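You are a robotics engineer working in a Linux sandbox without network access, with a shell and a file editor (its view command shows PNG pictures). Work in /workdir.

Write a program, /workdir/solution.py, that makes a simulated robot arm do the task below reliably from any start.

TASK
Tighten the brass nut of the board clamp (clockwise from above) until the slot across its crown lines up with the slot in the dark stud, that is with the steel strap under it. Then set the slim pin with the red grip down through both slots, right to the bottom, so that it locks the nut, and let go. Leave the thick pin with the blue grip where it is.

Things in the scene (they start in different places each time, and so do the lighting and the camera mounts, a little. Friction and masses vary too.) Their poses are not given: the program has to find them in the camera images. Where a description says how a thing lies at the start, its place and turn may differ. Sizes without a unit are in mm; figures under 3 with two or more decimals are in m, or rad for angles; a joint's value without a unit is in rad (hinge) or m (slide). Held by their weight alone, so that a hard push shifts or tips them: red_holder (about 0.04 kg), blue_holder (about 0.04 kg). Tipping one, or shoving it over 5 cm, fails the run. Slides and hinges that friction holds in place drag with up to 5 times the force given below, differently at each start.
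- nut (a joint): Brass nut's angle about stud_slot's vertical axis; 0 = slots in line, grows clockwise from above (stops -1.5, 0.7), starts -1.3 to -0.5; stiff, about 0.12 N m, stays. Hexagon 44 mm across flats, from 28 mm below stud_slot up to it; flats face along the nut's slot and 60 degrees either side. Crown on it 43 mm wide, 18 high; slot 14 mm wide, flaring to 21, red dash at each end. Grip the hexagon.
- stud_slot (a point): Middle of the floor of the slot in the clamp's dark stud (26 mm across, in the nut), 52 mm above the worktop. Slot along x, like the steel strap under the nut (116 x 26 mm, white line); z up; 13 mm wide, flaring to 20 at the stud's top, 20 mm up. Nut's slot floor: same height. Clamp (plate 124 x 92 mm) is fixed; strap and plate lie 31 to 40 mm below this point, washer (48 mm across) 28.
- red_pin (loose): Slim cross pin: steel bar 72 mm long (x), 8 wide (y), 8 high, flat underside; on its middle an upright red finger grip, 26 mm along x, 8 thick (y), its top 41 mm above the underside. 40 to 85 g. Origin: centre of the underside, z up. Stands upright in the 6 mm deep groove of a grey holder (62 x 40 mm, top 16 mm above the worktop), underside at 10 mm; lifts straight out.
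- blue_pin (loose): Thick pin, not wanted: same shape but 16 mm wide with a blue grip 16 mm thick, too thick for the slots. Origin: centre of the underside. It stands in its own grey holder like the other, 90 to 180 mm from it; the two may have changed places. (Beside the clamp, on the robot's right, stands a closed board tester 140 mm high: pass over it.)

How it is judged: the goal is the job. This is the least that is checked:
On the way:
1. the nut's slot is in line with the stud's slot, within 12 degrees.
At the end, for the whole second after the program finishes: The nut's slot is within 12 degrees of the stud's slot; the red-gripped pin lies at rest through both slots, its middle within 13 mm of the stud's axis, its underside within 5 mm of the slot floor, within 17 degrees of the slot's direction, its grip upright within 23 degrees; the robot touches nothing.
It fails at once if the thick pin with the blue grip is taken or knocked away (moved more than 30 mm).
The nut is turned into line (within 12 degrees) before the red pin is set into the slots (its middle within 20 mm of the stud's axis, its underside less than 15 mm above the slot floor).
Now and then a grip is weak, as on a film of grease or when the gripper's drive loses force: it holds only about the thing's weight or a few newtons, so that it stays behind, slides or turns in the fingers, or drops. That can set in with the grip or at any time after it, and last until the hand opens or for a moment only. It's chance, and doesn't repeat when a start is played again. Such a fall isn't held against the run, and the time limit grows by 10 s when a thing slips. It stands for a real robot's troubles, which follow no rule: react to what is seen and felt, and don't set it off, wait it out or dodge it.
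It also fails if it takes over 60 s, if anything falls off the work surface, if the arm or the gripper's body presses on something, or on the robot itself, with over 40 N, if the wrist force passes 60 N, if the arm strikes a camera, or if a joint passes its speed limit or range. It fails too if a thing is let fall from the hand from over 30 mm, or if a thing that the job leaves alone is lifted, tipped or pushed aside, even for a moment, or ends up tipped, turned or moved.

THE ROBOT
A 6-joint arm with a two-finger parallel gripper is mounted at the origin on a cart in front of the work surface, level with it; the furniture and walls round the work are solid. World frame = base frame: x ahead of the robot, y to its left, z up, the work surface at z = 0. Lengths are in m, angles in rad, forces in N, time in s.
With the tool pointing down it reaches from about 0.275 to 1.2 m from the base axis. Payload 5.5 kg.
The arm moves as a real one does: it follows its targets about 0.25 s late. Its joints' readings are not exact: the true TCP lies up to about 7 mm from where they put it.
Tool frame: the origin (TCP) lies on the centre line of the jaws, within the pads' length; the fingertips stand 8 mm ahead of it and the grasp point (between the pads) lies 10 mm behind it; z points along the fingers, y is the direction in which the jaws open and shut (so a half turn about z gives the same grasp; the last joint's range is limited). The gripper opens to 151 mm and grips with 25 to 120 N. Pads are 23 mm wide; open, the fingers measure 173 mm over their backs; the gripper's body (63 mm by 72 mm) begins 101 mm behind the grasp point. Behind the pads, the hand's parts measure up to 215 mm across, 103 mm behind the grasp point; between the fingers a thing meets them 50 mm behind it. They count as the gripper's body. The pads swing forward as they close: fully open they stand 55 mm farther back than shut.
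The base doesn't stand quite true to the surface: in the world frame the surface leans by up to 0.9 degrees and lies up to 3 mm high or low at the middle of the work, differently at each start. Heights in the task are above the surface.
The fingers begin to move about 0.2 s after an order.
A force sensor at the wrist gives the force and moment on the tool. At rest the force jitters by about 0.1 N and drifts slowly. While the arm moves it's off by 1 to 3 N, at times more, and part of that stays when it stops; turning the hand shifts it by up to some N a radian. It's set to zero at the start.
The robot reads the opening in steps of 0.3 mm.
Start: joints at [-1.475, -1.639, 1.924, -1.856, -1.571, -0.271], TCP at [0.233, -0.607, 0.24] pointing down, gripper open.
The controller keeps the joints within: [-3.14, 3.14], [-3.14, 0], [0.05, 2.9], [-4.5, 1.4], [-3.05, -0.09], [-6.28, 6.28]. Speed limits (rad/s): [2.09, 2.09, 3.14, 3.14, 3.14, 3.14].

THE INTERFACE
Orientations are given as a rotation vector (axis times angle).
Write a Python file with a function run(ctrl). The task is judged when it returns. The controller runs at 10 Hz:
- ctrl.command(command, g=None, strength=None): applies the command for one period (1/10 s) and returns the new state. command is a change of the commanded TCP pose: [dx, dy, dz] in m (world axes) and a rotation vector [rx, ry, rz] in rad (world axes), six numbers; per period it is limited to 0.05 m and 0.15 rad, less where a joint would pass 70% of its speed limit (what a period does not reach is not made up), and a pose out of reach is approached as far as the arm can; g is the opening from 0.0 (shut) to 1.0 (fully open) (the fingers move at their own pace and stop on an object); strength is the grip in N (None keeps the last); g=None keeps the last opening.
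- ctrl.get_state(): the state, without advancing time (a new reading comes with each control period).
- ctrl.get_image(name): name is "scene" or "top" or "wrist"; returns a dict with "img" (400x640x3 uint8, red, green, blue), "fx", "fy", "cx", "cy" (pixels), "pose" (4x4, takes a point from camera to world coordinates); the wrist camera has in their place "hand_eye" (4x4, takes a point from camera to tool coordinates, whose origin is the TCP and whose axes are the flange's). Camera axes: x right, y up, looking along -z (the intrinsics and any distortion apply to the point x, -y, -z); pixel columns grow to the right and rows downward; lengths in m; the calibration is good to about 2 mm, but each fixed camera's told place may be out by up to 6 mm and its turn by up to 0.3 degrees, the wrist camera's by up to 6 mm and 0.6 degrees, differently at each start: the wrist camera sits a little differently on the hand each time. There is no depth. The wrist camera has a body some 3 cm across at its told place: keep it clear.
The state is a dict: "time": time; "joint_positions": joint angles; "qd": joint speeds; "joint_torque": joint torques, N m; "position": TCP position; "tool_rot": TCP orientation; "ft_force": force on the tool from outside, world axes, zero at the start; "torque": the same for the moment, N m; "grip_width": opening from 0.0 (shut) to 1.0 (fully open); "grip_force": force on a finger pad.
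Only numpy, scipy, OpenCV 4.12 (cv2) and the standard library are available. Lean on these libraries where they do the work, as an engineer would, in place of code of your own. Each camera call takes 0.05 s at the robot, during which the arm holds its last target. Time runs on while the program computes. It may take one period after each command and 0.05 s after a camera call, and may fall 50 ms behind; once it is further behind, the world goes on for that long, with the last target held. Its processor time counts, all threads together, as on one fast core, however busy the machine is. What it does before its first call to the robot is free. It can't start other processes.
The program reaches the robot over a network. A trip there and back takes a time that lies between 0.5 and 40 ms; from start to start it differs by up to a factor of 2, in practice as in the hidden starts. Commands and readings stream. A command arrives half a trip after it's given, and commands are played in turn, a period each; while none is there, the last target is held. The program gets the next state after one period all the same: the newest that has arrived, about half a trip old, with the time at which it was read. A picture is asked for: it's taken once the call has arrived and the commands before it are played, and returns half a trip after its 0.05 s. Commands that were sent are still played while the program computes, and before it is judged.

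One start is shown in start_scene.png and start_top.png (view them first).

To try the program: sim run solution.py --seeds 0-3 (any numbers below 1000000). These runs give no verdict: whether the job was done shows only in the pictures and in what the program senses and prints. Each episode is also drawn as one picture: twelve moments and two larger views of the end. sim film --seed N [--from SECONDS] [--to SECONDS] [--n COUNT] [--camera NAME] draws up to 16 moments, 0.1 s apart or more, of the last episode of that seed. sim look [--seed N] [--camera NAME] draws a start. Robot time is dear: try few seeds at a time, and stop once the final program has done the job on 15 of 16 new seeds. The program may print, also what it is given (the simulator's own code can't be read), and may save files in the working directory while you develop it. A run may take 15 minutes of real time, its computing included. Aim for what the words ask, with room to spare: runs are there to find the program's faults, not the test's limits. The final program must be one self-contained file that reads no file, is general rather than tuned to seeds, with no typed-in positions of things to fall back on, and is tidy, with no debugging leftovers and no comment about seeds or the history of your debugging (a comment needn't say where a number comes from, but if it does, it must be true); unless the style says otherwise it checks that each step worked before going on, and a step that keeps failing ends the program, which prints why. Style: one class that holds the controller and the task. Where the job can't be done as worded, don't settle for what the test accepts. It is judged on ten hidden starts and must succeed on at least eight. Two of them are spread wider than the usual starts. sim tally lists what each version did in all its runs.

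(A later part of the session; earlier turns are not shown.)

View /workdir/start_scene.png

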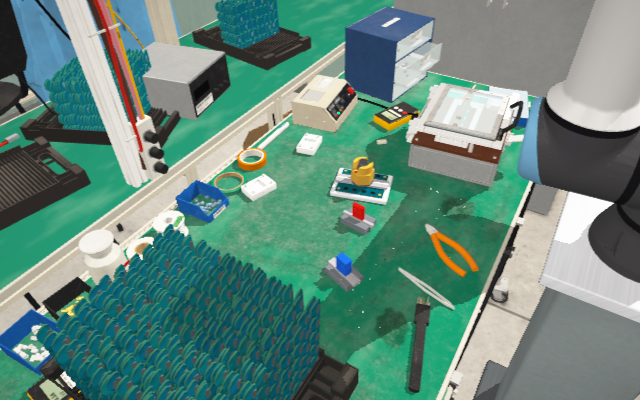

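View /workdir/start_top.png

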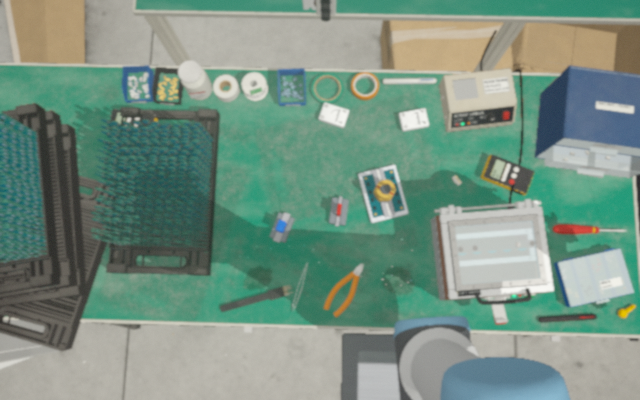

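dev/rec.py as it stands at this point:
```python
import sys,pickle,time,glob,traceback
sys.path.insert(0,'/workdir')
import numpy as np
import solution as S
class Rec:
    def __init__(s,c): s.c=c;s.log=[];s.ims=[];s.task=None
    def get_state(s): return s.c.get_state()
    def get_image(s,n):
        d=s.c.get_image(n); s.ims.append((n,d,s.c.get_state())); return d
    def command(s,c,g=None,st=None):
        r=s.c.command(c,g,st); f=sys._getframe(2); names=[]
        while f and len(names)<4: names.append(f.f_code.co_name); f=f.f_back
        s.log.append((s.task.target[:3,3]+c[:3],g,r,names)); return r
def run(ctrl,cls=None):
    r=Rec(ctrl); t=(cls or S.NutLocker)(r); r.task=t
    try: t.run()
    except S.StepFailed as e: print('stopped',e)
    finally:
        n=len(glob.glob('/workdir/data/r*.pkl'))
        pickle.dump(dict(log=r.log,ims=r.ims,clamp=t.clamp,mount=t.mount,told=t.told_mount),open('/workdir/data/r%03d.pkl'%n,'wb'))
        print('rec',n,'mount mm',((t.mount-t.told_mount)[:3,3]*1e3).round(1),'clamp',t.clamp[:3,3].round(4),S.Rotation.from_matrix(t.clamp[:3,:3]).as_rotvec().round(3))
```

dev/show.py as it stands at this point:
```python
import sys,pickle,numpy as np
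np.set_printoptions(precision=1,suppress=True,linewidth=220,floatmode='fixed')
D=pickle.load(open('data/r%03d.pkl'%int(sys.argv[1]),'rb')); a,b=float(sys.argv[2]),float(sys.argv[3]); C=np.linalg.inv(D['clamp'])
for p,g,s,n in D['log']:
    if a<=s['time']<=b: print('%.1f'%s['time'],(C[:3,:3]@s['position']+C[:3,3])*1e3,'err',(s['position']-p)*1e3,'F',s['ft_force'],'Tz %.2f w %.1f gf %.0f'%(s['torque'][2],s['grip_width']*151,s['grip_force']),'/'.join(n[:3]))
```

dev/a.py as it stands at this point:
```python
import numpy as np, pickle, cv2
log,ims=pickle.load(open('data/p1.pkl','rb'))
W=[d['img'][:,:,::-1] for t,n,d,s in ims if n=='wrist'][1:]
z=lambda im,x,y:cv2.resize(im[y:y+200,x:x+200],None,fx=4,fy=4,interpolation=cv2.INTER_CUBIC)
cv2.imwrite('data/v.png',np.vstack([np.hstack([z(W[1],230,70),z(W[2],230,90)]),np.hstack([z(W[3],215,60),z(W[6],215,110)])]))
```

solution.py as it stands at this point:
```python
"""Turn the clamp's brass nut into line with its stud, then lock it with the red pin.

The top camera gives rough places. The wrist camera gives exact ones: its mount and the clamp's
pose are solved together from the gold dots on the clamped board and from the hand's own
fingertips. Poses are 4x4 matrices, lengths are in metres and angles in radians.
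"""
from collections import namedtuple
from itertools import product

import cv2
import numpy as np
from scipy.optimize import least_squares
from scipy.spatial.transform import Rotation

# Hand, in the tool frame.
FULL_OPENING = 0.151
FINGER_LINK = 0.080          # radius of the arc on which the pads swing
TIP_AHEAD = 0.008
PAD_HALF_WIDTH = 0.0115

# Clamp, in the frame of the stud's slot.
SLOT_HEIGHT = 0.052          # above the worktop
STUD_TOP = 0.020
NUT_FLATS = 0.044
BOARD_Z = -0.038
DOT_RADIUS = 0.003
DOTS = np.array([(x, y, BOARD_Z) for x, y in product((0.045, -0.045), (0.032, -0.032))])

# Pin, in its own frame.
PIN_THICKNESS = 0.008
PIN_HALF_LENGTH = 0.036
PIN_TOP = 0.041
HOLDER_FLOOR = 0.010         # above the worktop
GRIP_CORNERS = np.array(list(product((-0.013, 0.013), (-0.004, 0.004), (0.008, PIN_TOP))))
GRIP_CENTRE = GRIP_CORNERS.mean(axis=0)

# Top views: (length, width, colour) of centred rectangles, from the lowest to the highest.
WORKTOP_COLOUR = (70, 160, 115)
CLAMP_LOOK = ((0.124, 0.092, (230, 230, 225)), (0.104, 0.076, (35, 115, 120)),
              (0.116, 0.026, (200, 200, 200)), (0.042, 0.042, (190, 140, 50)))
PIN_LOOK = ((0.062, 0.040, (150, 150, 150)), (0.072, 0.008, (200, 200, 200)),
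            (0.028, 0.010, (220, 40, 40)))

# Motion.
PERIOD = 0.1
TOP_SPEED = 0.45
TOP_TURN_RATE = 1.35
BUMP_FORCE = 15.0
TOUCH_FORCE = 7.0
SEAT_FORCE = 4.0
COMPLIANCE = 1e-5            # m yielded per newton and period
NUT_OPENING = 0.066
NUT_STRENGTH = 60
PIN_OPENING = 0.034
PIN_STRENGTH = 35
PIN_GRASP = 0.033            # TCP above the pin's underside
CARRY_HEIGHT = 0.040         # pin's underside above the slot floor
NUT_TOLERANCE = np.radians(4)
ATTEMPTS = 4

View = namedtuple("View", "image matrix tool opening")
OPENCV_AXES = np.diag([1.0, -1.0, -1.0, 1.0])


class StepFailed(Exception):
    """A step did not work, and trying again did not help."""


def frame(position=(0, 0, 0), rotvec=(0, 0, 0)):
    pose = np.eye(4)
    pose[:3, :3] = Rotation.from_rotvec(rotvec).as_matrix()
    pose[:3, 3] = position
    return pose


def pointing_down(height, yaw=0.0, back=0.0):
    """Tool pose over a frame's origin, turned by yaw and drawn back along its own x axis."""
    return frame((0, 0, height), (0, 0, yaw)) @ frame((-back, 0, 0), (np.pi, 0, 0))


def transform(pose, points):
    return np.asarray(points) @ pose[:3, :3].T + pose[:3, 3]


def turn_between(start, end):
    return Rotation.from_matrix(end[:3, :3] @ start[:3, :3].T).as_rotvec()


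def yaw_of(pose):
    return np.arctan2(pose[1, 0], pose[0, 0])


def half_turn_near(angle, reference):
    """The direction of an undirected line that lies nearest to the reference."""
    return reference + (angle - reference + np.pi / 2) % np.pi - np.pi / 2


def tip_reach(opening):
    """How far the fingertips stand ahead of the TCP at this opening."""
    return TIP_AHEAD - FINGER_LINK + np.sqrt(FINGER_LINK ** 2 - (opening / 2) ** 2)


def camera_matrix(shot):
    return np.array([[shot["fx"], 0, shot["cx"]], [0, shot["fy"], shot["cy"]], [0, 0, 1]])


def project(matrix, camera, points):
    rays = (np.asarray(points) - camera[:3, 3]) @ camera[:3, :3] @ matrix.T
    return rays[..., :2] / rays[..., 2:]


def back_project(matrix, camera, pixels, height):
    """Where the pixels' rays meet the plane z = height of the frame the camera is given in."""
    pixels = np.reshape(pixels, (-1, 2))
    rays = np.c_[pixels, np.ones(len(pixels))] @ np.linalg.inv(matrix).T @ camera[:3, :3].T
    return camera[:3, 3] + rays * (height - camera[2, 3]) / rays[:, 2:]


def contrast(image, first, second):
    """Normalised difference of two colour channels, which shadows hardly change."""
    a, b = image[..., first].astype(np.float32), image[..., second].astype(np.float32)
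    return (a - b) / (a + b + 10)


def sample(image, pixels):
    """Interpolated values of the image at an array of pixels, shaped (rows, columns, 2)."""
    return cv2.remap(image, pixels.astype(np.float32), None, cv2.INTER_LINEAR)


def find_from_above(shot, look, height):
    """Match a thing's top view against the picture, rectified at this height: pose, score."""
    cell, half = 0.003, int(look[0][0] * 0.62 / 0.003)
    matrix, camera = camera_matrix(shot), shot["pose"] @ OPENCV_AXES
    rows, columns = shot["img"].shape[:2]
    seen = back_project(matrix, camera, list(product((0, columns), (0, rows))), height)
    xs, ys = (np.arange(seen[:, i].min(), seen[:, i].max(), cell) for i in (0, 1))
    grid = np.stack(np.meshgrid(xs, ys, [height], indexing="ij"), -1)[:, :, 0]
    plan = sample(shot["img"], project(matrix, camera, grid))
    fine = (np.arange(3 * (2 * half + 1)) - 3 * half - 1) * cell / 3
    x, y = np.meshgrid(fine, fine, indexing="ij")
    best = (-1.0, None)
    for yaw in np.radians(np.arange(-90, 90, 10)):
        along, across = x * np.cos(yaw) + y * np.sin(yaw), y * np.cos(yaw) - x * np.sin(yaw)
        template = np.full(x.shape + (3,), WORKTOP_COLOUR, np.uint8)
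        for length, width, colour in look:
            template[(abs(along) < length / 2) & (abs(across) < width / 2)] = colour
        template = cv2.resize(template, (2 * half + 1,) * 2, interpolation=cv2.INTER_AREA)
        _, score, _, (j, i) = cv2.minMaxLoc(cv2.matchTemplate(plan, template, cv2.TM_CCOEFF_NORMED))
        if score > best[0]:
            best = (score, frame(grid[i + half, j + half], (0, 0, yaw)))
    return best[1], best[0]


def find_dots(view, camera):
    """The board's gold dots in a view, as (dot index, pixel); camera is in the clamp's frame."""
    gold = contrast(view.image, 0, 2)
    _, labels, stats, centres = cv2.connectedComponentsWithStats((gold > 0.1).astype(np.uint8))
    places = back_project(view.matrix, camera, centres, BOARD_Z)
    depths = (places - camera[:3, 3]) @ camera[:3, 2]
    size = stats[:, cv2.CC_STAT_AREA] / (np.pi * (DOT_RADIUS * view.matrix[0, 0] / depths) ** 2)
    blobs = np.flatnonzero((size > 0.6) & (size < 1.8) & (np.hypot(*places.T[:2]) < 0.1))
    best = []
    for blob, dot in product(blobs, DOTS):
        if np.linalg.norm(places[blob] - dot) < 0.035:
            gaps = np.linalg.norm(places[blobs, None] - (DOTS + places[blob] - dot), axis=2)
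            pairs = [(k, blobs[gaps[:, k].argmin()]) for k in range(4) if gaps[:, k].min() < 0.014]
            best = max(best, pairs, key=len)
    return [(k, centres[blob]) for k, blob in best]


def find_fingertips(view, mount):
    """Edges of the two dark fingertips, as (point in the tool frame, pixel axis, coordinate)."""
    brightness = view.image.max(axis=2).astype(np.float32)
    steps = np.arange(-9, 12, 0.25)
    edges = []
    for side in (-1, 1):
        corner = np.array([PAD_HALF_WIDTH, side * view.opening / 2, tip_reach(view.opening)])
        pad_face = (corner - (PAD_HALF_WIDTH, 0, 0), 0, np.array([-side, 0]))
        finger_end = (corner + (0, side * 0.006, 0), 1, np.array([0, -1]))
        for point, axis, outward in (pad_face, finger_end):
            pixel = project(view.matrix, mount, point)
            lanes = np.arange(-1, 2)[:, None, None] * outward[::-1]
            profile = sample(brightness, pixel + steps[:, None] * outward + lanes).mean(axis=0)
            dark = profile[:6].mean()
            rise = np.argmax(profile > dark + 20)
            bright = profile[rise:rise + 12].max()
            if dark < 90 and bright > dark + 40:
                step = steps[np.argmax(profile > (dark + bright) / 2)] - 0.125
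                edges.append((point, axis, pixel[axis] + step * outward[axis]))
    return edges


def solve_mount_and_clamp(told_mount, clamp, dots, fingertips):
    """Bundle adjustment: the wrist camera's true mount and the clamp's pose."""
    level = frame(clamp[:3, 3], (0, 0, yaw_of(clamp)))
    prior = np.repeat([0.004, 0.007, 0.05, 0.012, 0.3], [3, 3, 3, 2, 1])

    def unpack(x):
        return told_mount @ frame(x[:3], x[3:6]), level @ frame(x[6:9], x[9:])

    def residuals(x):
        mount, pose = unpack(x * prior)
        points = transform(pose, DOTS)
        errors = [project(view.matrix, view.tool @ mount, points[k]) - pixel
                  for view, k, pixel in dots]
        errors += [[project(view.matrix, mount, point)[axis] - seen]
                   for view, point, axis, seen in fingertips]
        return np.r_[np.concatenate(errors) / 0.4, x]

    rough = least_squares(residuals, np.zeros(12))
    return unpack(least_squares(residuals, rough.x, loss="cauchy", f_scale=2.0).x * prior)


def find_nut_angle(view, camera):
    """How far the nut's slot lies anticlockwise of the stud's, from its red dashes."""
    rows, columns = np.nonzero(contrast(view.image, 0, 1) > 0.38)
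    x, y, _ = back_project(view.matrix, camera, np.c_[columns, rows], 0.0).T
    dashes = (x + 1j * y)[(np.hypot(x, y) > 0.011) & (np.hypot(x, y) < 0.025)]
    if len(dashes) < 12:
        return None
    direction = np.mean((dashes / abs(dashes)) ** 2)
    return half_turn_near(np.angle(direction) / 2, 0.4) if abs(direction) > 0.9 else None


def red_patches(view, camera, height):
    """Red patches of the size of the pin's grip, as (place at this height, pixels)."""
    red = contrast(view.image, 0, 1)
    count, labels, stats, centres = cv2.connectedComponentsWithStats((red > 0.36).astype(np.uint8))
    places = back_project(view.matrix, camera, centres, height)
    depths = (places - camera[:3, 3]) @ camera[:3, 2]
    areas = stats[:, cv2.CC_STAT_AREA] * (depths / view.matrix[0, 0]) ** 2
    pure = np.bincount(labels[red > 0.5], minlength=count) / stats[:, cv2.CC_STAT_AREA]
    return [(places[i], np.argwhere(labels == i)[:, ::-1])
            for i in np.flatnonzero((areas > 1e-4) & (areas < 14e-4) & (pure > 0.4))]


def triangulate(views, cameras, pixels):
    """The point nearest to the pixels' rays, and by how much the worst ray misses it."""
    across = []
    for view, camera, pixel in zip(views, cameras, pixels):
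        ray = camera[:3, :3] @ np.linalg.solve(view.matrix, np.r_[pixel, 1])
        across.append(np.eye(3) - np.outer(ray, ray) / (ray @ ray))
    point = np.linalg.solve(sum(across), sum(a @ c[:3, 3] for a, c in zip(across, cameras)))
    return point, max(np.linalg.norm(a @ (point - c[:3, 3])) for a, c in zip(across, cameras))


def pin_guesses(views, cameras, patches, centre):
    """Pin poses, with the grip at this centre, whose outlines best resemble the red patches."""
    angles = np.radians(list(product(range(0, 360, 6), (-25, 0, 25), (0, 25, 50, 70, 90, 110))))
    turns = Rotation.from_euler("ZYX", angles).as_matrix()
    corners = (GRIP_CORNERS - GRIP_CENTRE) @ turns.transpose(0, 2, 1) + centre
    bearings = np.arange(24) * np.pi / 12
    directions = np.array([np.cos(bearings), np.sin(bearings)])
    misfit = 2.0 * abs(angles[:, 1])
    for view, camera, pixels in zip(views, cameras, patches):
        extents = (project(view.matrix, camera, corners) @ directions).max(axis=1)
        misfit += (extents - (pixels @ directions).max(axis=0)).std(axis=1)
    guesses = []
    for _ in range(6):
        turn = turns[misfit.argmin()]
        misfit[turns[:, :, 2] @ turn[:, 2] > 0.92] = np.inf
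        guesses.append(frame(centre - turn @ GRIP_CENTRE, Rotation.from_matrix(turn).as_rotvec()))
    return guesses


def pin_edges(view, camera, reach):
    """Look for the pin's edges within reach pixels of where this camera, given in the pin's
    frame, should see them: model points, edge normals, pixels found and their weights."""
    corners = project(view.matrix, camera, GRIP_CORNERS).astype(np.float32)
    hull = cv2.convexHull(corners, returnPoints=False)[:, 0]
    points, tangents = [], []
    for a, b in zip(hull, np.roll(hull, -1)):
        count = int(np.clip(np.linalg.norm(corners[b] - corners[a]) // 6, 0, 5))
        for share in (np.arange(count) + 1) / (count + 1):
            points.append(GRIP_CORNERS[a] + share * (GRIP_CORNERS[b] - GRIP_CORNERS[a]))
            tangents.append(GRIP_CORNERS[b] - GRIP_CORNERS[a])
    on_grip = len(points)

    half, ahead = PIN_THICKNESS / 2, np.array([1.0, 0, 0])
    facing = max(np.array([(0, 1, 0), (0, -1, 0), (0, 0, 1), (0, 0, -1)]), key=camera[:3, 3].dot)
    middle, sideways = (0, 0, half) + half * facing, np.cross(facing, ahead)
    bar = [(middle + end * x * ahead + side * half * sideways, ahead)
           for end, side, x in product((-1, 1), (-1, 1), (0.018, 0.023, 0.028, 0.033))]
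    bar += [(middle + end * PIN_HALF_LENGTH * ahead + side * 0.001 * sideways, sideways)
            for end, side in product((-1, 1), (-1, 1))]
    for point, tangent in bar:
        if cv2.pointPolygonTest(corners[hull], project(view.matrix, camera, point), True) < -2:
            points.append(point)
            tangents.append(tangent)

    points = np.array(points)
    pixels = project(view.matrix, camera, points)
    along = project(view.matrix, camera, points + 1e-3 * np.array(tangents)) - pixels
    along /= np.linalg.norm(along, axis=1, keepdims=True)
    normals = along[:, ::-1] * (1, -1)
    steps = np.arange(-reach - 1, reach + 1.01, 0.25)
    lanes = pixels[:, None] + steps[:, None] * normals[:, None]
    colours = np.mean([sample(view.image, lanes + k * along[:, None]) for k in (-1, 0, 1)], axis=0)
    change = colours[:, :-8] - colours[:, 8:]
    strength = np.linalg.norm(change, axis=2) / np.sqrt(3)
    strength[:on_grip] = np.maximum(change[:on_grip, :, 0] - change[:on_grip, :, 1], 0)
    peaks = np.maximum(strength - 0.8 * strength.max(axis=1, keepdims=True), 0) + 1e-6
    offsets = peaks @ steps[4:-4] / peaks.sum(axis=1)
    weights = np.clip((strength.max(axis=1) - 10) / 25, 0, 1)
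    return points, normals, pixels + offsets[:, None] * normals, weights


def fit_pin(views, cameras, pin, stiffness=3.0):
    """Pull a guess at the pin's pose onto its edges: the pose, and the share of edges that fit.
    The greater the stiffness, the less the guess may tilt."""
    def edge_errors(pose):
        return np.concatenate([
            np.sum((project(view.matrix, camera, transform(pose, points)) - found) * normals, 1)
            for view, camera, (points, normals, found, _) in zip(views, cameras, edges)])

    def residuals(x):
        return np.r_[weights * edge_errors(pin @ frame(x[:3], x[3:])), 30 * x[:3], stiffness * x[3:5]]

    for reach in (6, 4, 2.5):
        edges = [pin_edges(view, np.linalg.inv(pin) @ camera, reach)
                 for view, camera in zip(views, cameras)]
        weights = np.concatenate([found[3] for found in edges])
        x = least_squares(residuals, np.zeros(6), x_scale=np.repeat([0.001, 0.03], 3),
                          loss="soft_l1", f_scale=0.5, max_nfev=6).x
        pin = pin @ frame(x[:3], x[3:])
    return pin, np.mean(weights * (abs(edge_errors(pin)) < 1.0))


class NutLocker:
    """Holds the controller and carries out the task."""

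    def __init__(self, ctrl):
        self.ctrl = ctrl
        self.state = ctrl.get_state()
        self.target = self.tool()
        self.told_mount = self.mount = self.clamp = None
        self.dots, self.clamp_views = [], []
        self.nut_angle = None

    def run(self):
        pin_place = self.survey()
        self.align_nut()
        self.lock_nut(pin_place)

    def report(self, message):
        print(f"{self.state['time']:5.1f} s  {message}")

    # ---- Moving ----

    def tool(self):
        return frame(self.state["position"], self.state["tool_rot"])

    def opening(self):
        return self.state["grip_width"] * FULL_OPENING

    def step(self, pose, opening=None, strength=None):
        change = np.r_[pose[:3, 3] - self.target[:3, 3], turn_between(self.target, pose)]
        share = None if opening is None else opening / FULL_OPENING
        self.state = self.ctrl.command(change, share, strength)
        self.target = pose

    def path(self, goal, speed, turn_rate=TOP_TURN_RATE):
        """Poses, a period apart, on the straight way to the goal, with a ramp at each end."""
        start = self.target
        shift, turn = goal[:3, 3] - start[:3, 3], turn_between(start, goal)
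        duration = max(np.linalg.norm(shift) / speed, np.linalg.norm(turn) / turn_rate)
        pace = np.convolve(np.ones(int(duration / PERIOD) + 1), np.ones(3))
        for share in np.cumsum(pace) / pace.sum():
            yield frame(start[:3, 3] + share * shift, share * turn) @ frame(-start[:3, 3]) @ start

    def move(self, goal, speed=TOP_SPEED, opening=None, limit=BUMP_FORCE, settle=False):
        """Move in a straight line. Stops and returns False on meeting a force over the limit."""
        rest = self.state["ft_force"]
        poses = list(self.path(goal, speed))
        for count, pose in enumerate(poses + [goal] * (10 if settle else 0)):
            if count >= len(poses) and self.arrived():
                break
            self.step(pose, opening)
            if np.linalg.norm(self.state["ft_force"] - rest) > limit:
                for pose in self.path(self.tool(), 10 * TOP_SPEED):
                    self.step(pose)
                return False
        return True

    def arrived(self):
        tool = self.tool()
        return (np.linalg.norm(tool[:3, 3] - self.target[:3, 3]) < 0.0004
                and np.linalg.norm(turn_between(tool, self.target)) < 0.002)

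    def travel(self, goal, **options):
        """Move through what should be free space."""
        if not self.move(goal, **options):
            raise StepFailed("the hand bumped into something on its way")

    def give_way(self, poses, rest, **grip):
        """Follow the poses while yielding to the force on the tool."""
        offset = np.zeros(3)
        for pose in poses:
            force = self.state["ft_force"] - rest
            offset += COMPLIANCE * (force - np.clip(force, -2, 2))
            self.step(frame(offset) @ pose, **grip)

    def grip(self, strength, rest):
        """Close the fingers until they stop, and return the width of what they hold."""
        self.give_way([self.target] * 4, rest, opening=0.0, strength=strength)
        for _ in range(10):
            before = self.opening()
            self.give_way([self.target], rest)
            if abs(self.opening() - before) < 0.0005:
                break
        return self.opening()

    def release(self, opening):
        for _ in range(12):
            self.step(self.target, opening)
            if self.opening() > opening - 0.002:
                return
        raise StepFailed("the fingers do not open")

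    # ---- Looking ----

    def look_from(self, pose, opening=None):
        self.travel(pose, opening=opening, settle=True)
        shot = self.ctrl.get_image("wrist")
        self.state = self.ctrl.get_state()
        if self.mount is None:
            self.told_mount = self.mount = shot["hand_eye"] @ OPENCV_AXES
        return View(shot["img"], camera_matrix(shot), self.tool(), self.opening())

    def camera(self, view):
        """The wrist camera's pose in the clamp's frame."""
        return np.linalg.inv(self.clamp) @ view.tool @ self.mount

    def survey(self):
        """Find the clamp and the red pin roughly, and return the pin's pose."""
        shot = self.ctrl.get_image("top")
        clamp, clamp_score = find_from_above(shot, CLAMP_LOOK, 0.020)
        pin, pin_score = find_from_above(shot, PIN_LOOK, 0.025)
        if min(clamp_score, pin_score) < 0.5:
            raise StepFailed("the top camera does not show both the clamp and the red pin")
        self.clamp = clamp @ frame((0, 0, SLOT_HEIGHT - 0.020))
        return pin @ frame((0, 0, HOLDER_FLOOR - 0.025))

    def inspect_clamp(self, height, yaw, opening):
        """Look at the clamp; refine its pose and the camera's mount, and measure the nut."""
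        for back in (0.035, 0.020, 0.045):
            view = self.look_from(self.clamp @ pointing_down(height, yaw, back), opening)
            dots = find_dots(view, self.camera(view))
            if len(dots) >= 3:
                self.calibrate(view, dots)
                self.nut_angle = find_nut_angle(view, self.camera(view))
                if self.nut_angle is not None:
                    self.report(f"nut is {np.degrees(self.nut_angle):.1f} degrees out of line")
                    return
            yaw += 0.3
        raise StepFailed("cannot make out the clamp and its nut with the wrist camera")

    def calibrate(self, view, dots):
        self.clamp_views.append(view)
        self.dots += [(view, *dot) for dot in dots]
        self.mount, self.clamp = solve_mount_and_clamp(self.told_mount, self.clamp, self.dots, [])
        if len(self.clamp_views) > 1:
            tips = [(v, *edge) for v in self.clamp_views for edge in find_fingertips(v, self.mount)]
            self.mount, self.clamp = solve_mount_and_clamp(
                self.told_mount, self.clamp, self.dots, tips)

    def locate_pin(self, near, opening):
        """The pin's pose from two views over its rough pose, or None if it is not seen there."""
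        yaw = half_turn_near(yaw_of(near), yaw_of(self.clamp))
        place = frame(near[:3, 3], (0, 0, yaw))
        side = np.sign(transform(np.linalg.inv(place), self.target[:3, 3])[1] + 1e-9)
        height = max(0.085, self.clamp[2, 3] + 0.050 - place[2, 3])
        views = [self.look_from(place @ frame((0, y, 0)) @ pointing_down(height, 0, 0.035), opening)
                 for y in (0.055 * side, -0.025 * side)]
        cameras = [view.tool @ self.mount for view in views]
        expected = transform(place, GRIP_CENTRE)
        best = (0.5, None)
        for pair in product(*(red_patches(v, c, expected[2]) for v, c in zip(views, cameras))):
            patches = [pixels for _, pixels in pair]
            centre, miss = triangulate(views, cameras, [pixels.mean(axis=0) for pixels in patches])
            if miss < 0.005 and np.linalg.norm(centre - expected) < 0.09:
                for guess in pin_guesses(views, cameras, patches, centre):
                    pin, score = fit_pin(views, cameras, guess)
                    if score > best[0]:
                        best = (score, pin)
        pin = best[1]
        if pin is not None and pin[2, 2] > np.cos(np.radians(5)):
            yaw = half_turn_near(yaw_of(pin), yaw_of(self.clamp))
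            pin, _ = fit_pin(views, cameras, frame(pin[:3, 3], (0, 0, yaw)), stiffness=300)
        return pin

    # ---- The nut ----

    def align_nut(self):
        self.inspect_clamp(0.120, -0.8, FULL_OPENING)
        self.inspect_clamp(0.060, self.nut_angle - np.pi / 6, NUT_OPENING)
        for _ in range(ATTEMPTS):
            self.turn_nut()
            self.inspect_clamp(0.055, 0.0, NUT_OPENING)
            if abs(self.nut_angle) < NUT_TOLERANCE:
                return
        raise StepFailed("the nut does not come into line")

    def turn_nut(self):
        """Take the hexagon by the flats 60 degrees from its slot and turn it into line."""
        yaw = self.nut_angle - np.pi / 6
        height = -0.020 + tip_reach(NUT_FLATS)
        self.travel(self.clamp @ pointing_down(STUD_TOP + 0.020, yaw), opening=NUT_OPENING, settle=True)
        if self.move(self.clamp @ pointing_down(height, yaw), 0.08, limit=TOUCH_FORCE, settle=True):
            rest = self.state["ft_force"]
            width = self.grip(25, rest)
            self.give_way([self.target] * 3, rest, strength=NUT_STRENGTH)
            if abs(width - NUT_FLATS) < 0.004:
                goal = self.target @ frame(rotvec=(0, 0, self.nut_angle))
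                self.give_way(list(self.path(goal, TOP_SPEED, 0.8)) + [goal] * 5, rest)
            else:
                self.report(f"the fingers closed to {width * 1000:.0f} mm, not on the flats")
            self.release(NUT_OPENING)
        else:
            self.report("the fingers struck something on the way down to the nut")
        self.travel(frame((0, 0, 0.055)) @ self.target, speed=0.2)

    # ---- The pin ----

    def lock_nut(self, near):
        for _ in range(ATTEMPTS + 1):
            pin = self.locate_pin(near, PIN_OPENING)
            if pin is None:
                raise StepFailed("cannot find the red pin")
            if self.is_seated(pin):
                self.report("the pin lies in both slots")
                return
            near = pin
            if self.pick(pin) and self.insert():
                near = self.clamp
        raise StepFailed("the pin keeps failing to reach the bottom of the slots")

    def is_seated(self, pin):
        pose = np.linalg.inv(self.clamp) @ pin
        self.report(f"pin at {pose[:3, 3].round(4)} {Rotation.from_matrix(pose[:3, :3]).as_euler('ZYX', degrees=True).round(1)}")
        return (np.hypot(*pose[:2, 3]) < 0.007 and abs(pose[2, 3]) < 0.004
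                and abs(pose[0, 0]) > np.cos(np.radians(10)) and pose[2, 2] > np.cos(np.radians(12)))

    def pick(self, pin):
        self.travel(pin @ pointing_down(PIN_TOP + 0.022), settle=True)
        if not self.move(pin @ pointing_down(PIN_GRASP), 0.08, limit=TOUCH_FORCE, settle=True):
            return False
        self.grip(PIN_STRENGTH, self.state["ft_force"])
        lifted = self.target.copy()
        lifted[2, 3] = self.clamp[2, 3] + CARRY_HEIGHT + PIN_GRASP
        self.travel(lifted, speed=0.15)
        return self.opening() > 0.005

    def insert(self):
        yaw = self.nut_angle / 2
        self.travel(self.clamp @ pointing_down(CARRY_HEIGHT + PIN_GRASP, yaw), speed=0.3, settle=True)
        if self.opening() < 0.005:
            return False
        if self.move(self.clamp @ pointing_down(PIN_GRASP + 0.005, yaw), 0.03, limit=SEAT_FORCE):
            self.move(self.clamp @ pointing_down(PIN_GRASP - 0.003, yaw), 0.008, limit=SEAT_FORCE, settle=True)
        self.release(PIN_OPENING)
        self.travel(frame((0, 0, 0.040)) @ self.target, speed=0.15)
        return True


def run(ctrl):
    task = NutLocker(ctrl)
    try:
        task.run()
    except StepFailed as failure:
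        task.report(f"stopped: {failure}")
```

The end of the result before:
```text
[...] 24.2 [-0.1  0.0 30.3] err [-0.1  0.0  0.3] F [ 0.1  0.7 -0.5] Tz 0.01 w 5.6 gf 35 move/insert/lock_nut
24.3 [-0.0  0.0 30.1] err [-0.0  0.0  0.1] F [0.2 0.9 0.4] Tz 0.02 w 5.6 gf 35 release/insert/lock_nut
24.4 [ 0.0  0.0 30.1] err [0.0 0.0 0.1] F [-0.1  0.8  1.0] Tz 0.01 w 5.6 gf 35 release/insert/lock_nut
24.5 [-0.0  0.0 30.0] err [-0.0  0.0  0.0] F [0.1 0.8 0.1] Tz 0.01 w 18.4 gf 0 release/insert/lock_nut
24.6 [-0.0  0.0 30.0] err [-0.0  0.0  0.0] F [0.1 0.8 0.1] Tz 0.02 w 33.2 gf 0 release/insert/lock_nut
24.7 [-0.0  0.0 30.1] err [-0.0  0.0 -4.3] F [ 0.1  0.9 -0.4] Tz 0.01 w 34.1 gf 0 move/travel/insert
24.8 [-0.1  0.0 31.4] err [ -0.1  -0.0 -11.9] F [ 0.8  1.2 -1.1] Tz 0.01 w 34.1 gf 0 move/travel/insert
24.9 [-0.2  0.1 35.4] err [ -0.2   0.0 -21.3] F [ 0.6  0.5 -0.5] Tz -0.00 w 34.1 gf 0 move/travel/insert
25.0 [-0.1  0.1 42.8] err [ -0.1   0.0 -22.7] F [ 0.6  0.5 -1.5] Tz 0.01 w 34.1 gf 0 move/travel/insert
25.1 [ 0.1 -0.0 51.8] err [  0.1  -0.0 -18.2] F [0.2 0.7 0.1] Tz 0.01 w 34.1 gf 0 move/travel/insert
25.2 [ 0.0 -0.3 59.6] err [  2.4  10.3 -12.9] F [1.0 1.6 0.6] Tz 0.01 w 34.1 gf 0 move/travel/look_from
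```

```bash
cd /workdir; cat > dev/ld.py <<'E'
import sys,time; sys.path.insert(0,'.')
import pickle,numpy as np,cv2
from solution import *
np.set_printoptions(precision=2,suppress=True,linewidth=200)
inv=np.linalg.inv
eul=lambda p:Rotation.from_matrix(p[:3,:3]).as_euler('ZYX',degrees=True)
def load(n):
    D=pickle.load(open('data/r%03d.pkl'%n,'rb'))
    D['V']=[View(d['img'],camera_matrix(d),frame(s['position'],s['tool_rot']),s['grip_width']*.151) for n,d,s in D['ims'] if n=='wrist']
    return D
E
cat > dev/f.py <<'E'
exec(open('dev/ld.py').read())
D=load(0);V=D['V'];c=D['clamp'];m=D['mount']
cs=[inv(c)@v.tool@m for v in V]
ds=[dict(find_dots(v,k)) for v,k in zip(V,cs)]
for i in range(len(V)): print(i,[(k,(p-project(V[i].matrix,cs[i],DOTS[k])).round(2).tolist()) for k,p in ds[i].items()])
for k in range(4): print(triangulate(V[-2:],cs[-2:],[ds[-2][k],ds[-1][k]])[0]*1e3)
p,sc=fit_pin(V[-2:],cs[-2:],np.eye(4),300);print(p[:3,3]*1e3,sc)
T=[]
for v,k in zip(V[-2:],cs[-2:]):
    X=np.r_[GRIP_CORNERS,list(product((-.036,.036),(-.004,.004),(.008,)))]
    pts,nr,s,w=pin_edges(v,inv(p)@k,2.5)
    e0=((project(v.matrix,k,pts)-s)*nr).sum(1); e1=((project(v.matrix,inv(p)@k,pts)-s)*nr).sum(1)
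    for a in zip(pts*1e3,nr,e0,e1,w): print(a[0],a[1],np.array(a[2:]))
    uv=project(v.matrix,k,X); c0=np.maximum(uv.mean(0).round().astype(int)-60,0)
    im=cv2.resize(v.image[c0[1]:c0[1]+120,c0[0]:c0[0]+120,::-1],None,fx=7,fy=7,interpolation=cv2.INTER_CUBIC)
    for P,col in((uv,(255,0,0)),(s,(0,0,0))):
        for q in P: cv2.circle(im,tuple(((q-c0+.5)*7).astype(int)),2,col,-1)
    T.append(im)
cv2.imwrite('data/v.png',np.hstack(T))
E
python3 dev/f.py
```

View /workdir/data/v.png

```text
0 [(0, [-0.01, -0.03]), (1, [-0.18, -0.0]), (2, [-0.29, -0.03]), (3, [-0.11, 0.16])]
1 [(0, [0.08, 0.14]), (1, [0.01, -0.2]), (2, [0.16, 0.11]), (3, [0.1, -0.16])]
2 [(0, [0.06, 0.1]), (1, [0.06, 0.15]), (2, [0.16, 0.13]), (3, [-0.15, 0.13])]
3 [(2, [-1.28, 0.9])]
4 [(2, [-1.84, 0.85])]
5 [(0, [0.7, 0.45]), (1, [0.47, 0.37]), (2, [0.63, 0.32]), (3, [0.51, 0.24])]
6 [(0, [-0.13, -0.23]), (1, [-0.2, -0.19]), (2, [-0.25, -0.13]), (3, [-0.31, -0.13])]
[ 44.79  32.18 -40.57]
[ 44.82 -32.18 -40.17]
[-46.07  32.31 -41.11]
[-45.97 -32.2  -40.91]
[-0.18 -0.26 -3.11] 0.6635463097058756
[-13.  -4.  19.] [0.83 0.56] [1.22 1.78 1.  ]
[-13.  -4.  30.] [0.83 0.56] [1.31 1.91 1.  ]
[-13.    -1.33  41.  ] [0.01 1.  ] [ 0.99 -0.16  1.  ]
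[-13.     1.33  41.  ] [0.01 1.  ] [ 0.96 -0.16  1.  ]
[-8.67  4.   41.  ] [-1.    0.09] [2.31 0.55 1.  ]
[-4.33  4.   41.  ] [-1.    0.09] [2.24 0.5  1.  ]
[ 0.  4. 41.] [-1.    0.09] [ 1.62 -0.09  1.  ]
[ 4.33  4.   41.  ] [-1.    0.09] [1.75 0.06 1.  ]
[ 8.67  4.   41.  ] [-1.    0.09] [ 1.66 -0.01  1.  ]
[13.  4. 30.] [-0.64 -0.76] [2.35 1.89 1.  ]
[13.  4. 19.] [-0.64 -0.76] [2.33 1.89 1.  ]
[13.  0.  8.] [-0.01 -1.  ] [0.65 1.15 1.  ]
[ 8.67 -4.    8.  ] [ 1.   -0.07] [-0.91  0.24  1.  ]
[ 4.33 -4.    8.  ] [ 1.   -0.07] [-0.61  0.57  1.  ]
[ 0. -4.  8.] [ 1.   -0.07] [-0.87  0.34  1.  ]
[-4.33 -4.    8.  ] [ 1.   -0.07] [-0.74  0.49  1.  ]
[-8.67 -4.    8.  ] [ 1.   -0.07] [-0.97  0.28  1.  ]
[-18.  -4.   8.] [-1.    0.07] [1.31 0.   1.  ]
[-23.  -4.   8.] [-1.    0.07] [3.02 1.68 1.  ]
[-28.  -4.   8.] [-1.    0.07] [ 0.94 -0.42  1.  ]
[-33.  -4.   8.] [-1.    0.07] [3.03 1.64 1.  ]
[-28.   4.   8.] [-1.    0.08] [ 1.14 -0.33  1.  ]
[-33.   4.   8.] [-1.    0.08] [ 0.38 -1.12  1.  ]
[18. -4.  8.] [-1.    0.07] [ 0.84 -0.26  1.  ]
[23. -4.  8.] [-1.    0.07] [ 0.83 -0.24  1.  ]
[28. -4.  8.] [-1.    0.07] [ 0.58 -0.45  1.  ]
[33. -4.  8.] [-1.    0.07] [2.55 1.55 1.  ]
[18.  4.  8.] [-1.    0.08] [1.3  0.08 1.  ]
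[23.  4.  8.] [-1.    0.08] [1.43 0.24 1.  ]
[28.  4.  8.] [-1.    0.08] [1.4  0.24 1.  ]
[33.  4.  8.] [-1.    0.08] [1.14 0.01 1.  ]
[-36.  -1.   8.] [0.01 1.  ] [ 0.13 -0.98  0.  ]
[-36.   1.   8.] [0.01 1.  ] [ 0.26 -0.83  0.  ]
[36. -1.  8.] [0.01 1.  ] [0.23 0.06 1.  ]
[36.  1.  8.] [0.01 1.  ] [0.3  0.14 1.  ]
[ 8.67 -4.   41.  ] [1.   0.03] [0.05 0.03 1.  ]
[ 4.33 -4.   41.  ] [1.   0.03] [-0.1  -0.09  1.  ]
[ 0. -4. 41.] [1.   0.03] [-0.43 -0.37  1.  ]
[-4.33 -4.   41.  ] [1.   0.03] [-0.16 -0.07  1.  ]
[-8.67 -4.   41.  ] [1.   0.03] [-0.12  0.    1.  ]
[-13.    -1.33  41.  ] [0.01 1.  ] [2.46 1.31 1.  ]
[-13.     1.33  41.  ] [0.01 1.  ] [2.31 1.18 1.  ]
[-13.   4.  30.] [-0.97  0.23] [1.37 0.85 1.  ]
[-13.   4.  19.] [-0.97  0.23] [1.29 0.83 1.  ]
[-8.67  4.    8.  ] [-1.   -0.01] [0.25 0.07 1.  ]
[-4.33  4.    8.  ] [-1.   -0.01] [0.19 0.03 1.  ]
[0. 4. 8.] [-1.   -0.01] [ 0.09 -0.04  1.  ]
[4.33 4.   8.  ] [-1.   -0.01] [0.54 0.45 1.  ]
[8.67 4.   8.  ] [-1.   -0.01] [-0.36 -0.41  1.  ]
[13.  0.  8.] [-0.01 -1.  ] [0.08 0.59 1.  ]
[13.  -4.  24.5] [ 0.89 -0.45] [1.18 1.42 1.  ]
[-28.  -4.   8.] [-1.   -0.02] [1.02 0.81 0.  ]
[-33.  -4.   8.] [-1.   -0.02] [0.27 0.03 0.  ]
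[-23.   4.   8.] [-1.   -0.01] [0.65 0.36 1.  ]
[-28.   4.   8.] [-1.   -0.01] [ 0.11 -0.22  0.71]
[-33.   4.   8.] [-1.   -0.01] [-0.38 -0.74  0.41]
[18. -4.  8.] [-1.   -0.02] [-0.05  0.09  1.  ]
[23. -4.  8.] [-1.   -0.02] [-0.6  -0.43  1.  ]
[28. -4.  8.] [-1.   -0.02] [-1.43 -1.21  0.16]
[33. -4.  8.] [-1.   -0.02] [-2.28 -2.02  0.  ]
[18.  4.  8.] [-1.   -0.01] [-0.02 -0.01  1.  ]
[23.  4.  8.] [-1.   -0.01] [-0.28 -0.23  1.  ]
[28.  4.  8.] [-1.   -0.01] [-0.24 -0.15  1.  ]
[33.  4.  8.] [-1.   -0.01] [0.61 0.74 1.  ]
[-36.  -1.   8.] [0.01 1.  ] [1.48 0.36 0.  ]
[-36.   1.   8.] [0.01 1.  ] [ 0.86 -0.24  0.05]
[36. -1.  8.] [0.01 1.  ] [1.47 1.3  0.45]
[36.  1.  8.] [0.01 1.  ] [1.48 1.32 0.31]
```

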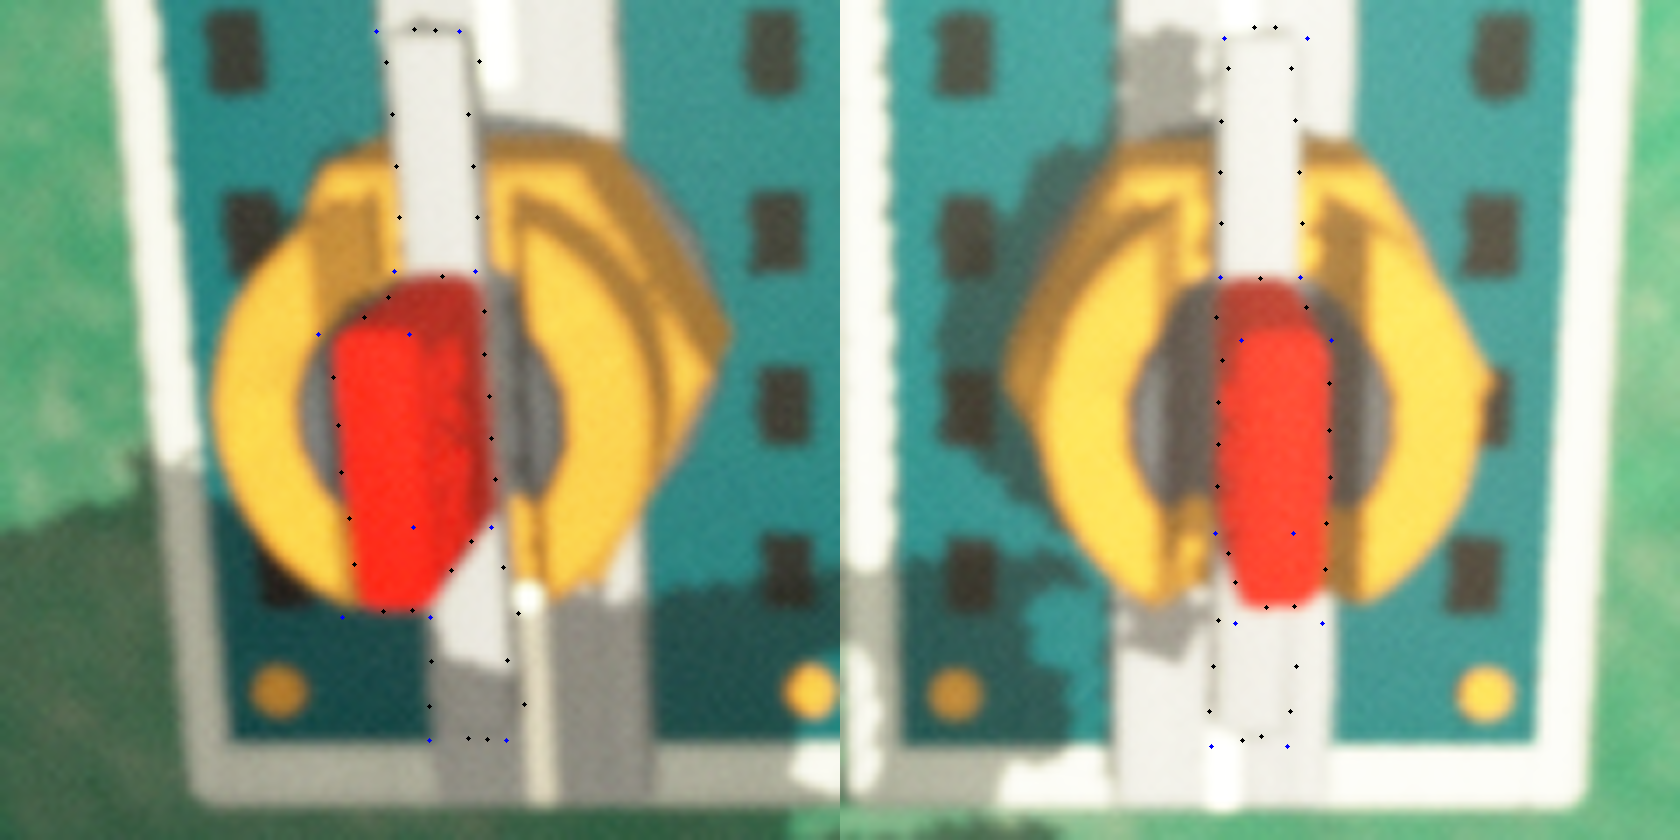

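```bash
cd /workdir; python3 - <<'E'
s=open('solution.py').read()
a=s.index('        place = frame(near[:3, 3], (0, 0, yaw))'); b=s.index('        cameras = [view.tool @ self.mount for view in views]')
s=s[:a]+'''        place = frame(near[:3, 3], (0, 0, yaw))
        stand = place @ frame((-0.025, 0, max(0.080, self.clamp[2, 3] + 0.055 - place[2, 3])))
        # Only the last joint turns between the views, so the arm's errors spare the baseline.
        swing = np.copysign(0.5, yaw_of(self.target) - yaw)
        views = [self.look_from(stand @ pointing_down(0, turn), opening) for turn in (swing, -swing)]
'''+s[b:]
a=s.index('    def pick(self, pin):'); b=s.index('def run(ctrl):')
s=s[:a]+'''    def holding(self):
        return self.opening() > PIN_THICKNESS / 4

    def grip_mark(self):
        """The picture row at which the held pin's red grip meets its bar."""
        view = self.look()
        points = np.array([(PAD_HALF_WIDTH, 0, TIP_AHEAD), (0.030, 0, 0.045)])
        line = np.linspace(*project(view.matrix, self.mount, points), 160)
        red = sample(contrast(view.image, 0, 1), line[None])[0] > 0.3
        return line[np.argmin(red), 1]

    def pick(self, pin):
        self.travel(pin @ pointing_down(PIN_TOP + 0.022), opening=PIN_OPENING, settle=True)
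        if not self.move(pin @ pointing_down(PIN_GRASP), 0.08, limit=TOUCH_FORCE, settle=True):
            return False
        self.grip(PIN_STRENGTH, self.state["ft_force"])
        self.mark = self.grip_mark()
        lifted = self.target.copy()
        lifted[2, 3] = self.clamp[2, 3] + CARRY_HEIGHT + PIN_GRASP
        self.travel(lifted, speed=0.15)
        return self.holding()

    def insert(self):
        yaw = self.nut_angle / 2
        self.travel(self.clamp @ pointing_down(CARRY_HEIGHT + PIN_GRASP, yaw), speed=0.3, settle=True)
        if not self.holding():
            self.report("lost the pin")
            return False
        shift = self.grip_mark() - self.mark
        self.report(f"mark {self.mark:.1f} shift {shift:.2f}")
        margin = 0.003 if abs(shift) < 1.0 else 0.020
        if self.move(self.clamp @ pointing_down(PIN_GRASP + margin, yaw), 0.05, limit=TOUCH_FORCE, settle=True):
            self.move(self.clamp @ pointing_down(PIN_GRASP - 0.004, yaw), 0.004, limit=SEAT_FORCE, settle=True)
        self.report(f"released at {(np.linalg.inv(self.clamp) @ self.tool())[2, 3] - PIN_GRASP:.4f}")
        self.release(PIN_OPENING)
        self.travel(frame((0, 0, 0.040)) @ self.target, speed=0.15)
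        return True


'''+s[b:]
s=s.replace('''        self.travel(pose, opening=opening, settle=True)
        shot =''','''        self.travel(pose, opening=opening, settle=True)
        return self.look()

    def look(self):
        shot =''')
s=s.replace("self.locate_pin(near, PIN_OPENING)","self.locate_pin(near, NUT_OPENING)").replace("PIN_STRENGTH = 35","PIN_STRENGTH = 30").replace("SEAT_FORCE = 4.0","SEAT_FORCE = 3.0")
open('solution.py','w').write(s)
E
sim run dev/rec.py --seeds 2-5
```

```text
seed 2: ran (31.16 s, 1.32 s of it while the program computed)
  peaks (forces smoothed over 0.04 s; joint_speed as a share of its limit): {'wrist_N': 22.0, 'joint_speed': 0.5}
  printed:
      4.2 s  nut is 50.9 degrees out of line
      6.1 s  nut is 50.7 degrees out of line
     13.6 s  nut is 0.4 degrees out of line
     17.0 s  pin at [-0.0412  0.1828 -0.0421] [-16.1   0.2  -0. ]
     22.5 s  mark 199.9 shift 0.00
     25.7 s  released at -0.0011
     29.7 s  pin at [ 0.0002 -0.0002 -0.0011] [ 1.   0.3 -0.2]
     29.7 s  the pin lies in both slots
    rec 2 mount mm [ 3.1 -1.3  2.2] clamp [0.5476 0.2103 0.055 ] [ 0.006 -0.006 -0.326]
seed 3: ran (30.66 s, 1.25 s of it while the program computed)
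  peaks (forces smoothed over 0.04 s; joint_speed as a share of its limit): {'wrist_N': 21.65, 'joint_speed': 0.48}
  printed:
      3.8 s  nut is 30.0 degrees out of line
      5.5 s  nut is 29.6 degrees out of line
     12.4 s  nut is 0.0 degrees out of line
     16.0 s  pin at [ 0.0709  0.2891 -0.0425] [-35.9   0.8  -0.2]
     21.8 s  mark 194.7 shift 0.00
     25.2 s  released at -0.0018
    stopped cannot find the red pin
    rec 1 mount mm [-2.8 -1.4  4.7] clamp [0.5323 0.0899 0.0524] [-0.    -0.019  0.063]
seed 4: ran (33.69 s, 1.19 s of it while the program computed)
  peaks (forces smoothed over 0.04 s; joint_speed as a share of its limit): {'wrist_N': 21.71, 'joint_speed': 0.46}
  printed:
      3.8 s  nut is 31.2 degrees out of line
      5.5 s  nut is 30.8 degrees out of line
     12.3 s  nut is 0.3 degrees out of line
     15.9 s  pin at [-0.1359  0.24   -0.0429] [14.3  0.   0.2]
     21.8 s  mark 189.5 shift -1.75
     28.3 s  released at 0.0015
    stopped cannot find the red pin
    rec 4 mount mm [-1.6  0.1 -3.2] clamp [0.5808 0.0774 0.0602] [-0.004 -0.001 -0.338]
seed 5: ran (32.02 s, 1.31 s of it while the program computed)
  peaks (forces smoothed over 0.04 s; joint_speed as a share of its limit): {'wrist_N': 20.73, 'joint_speed': 0.47}
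  printed:
      4.1 s  nut is 62.0 degrees out of line
      6.1 s  nut is 61.5 degrees out of line
     13.8 s  nut is 0.3 degrees out of line
     17.4 s  pin at [-0.2453  0.2333 -0.0401] [17.8  0.4 -0. ]
     23.5 s  mark 185.6 shift 0.00
     26.6 s  released at -0.0011
     30.6 s  pin at [ 0.0005 -0.0001 -0.0005] [-0.3  0.5 -0.1]
     30.6 s  the pin lies in both slots
    rec 3 mount mm [-4.9 -1.8 -0.9] clamp [0.5707 0.1566 0.0546] [ 0.006 -0.007 -0.175]
seed 2 drawn, picture: /workdir/pics/film_7_2.png
seed 3 drawn, picture: /workdir/pics/film_7_3.png
seed 4 drawn, picture: /workdir/pics/film_7_4.png
seed 5 drawn, picture: /workdir/pics/film_7_5.png
4 run
```

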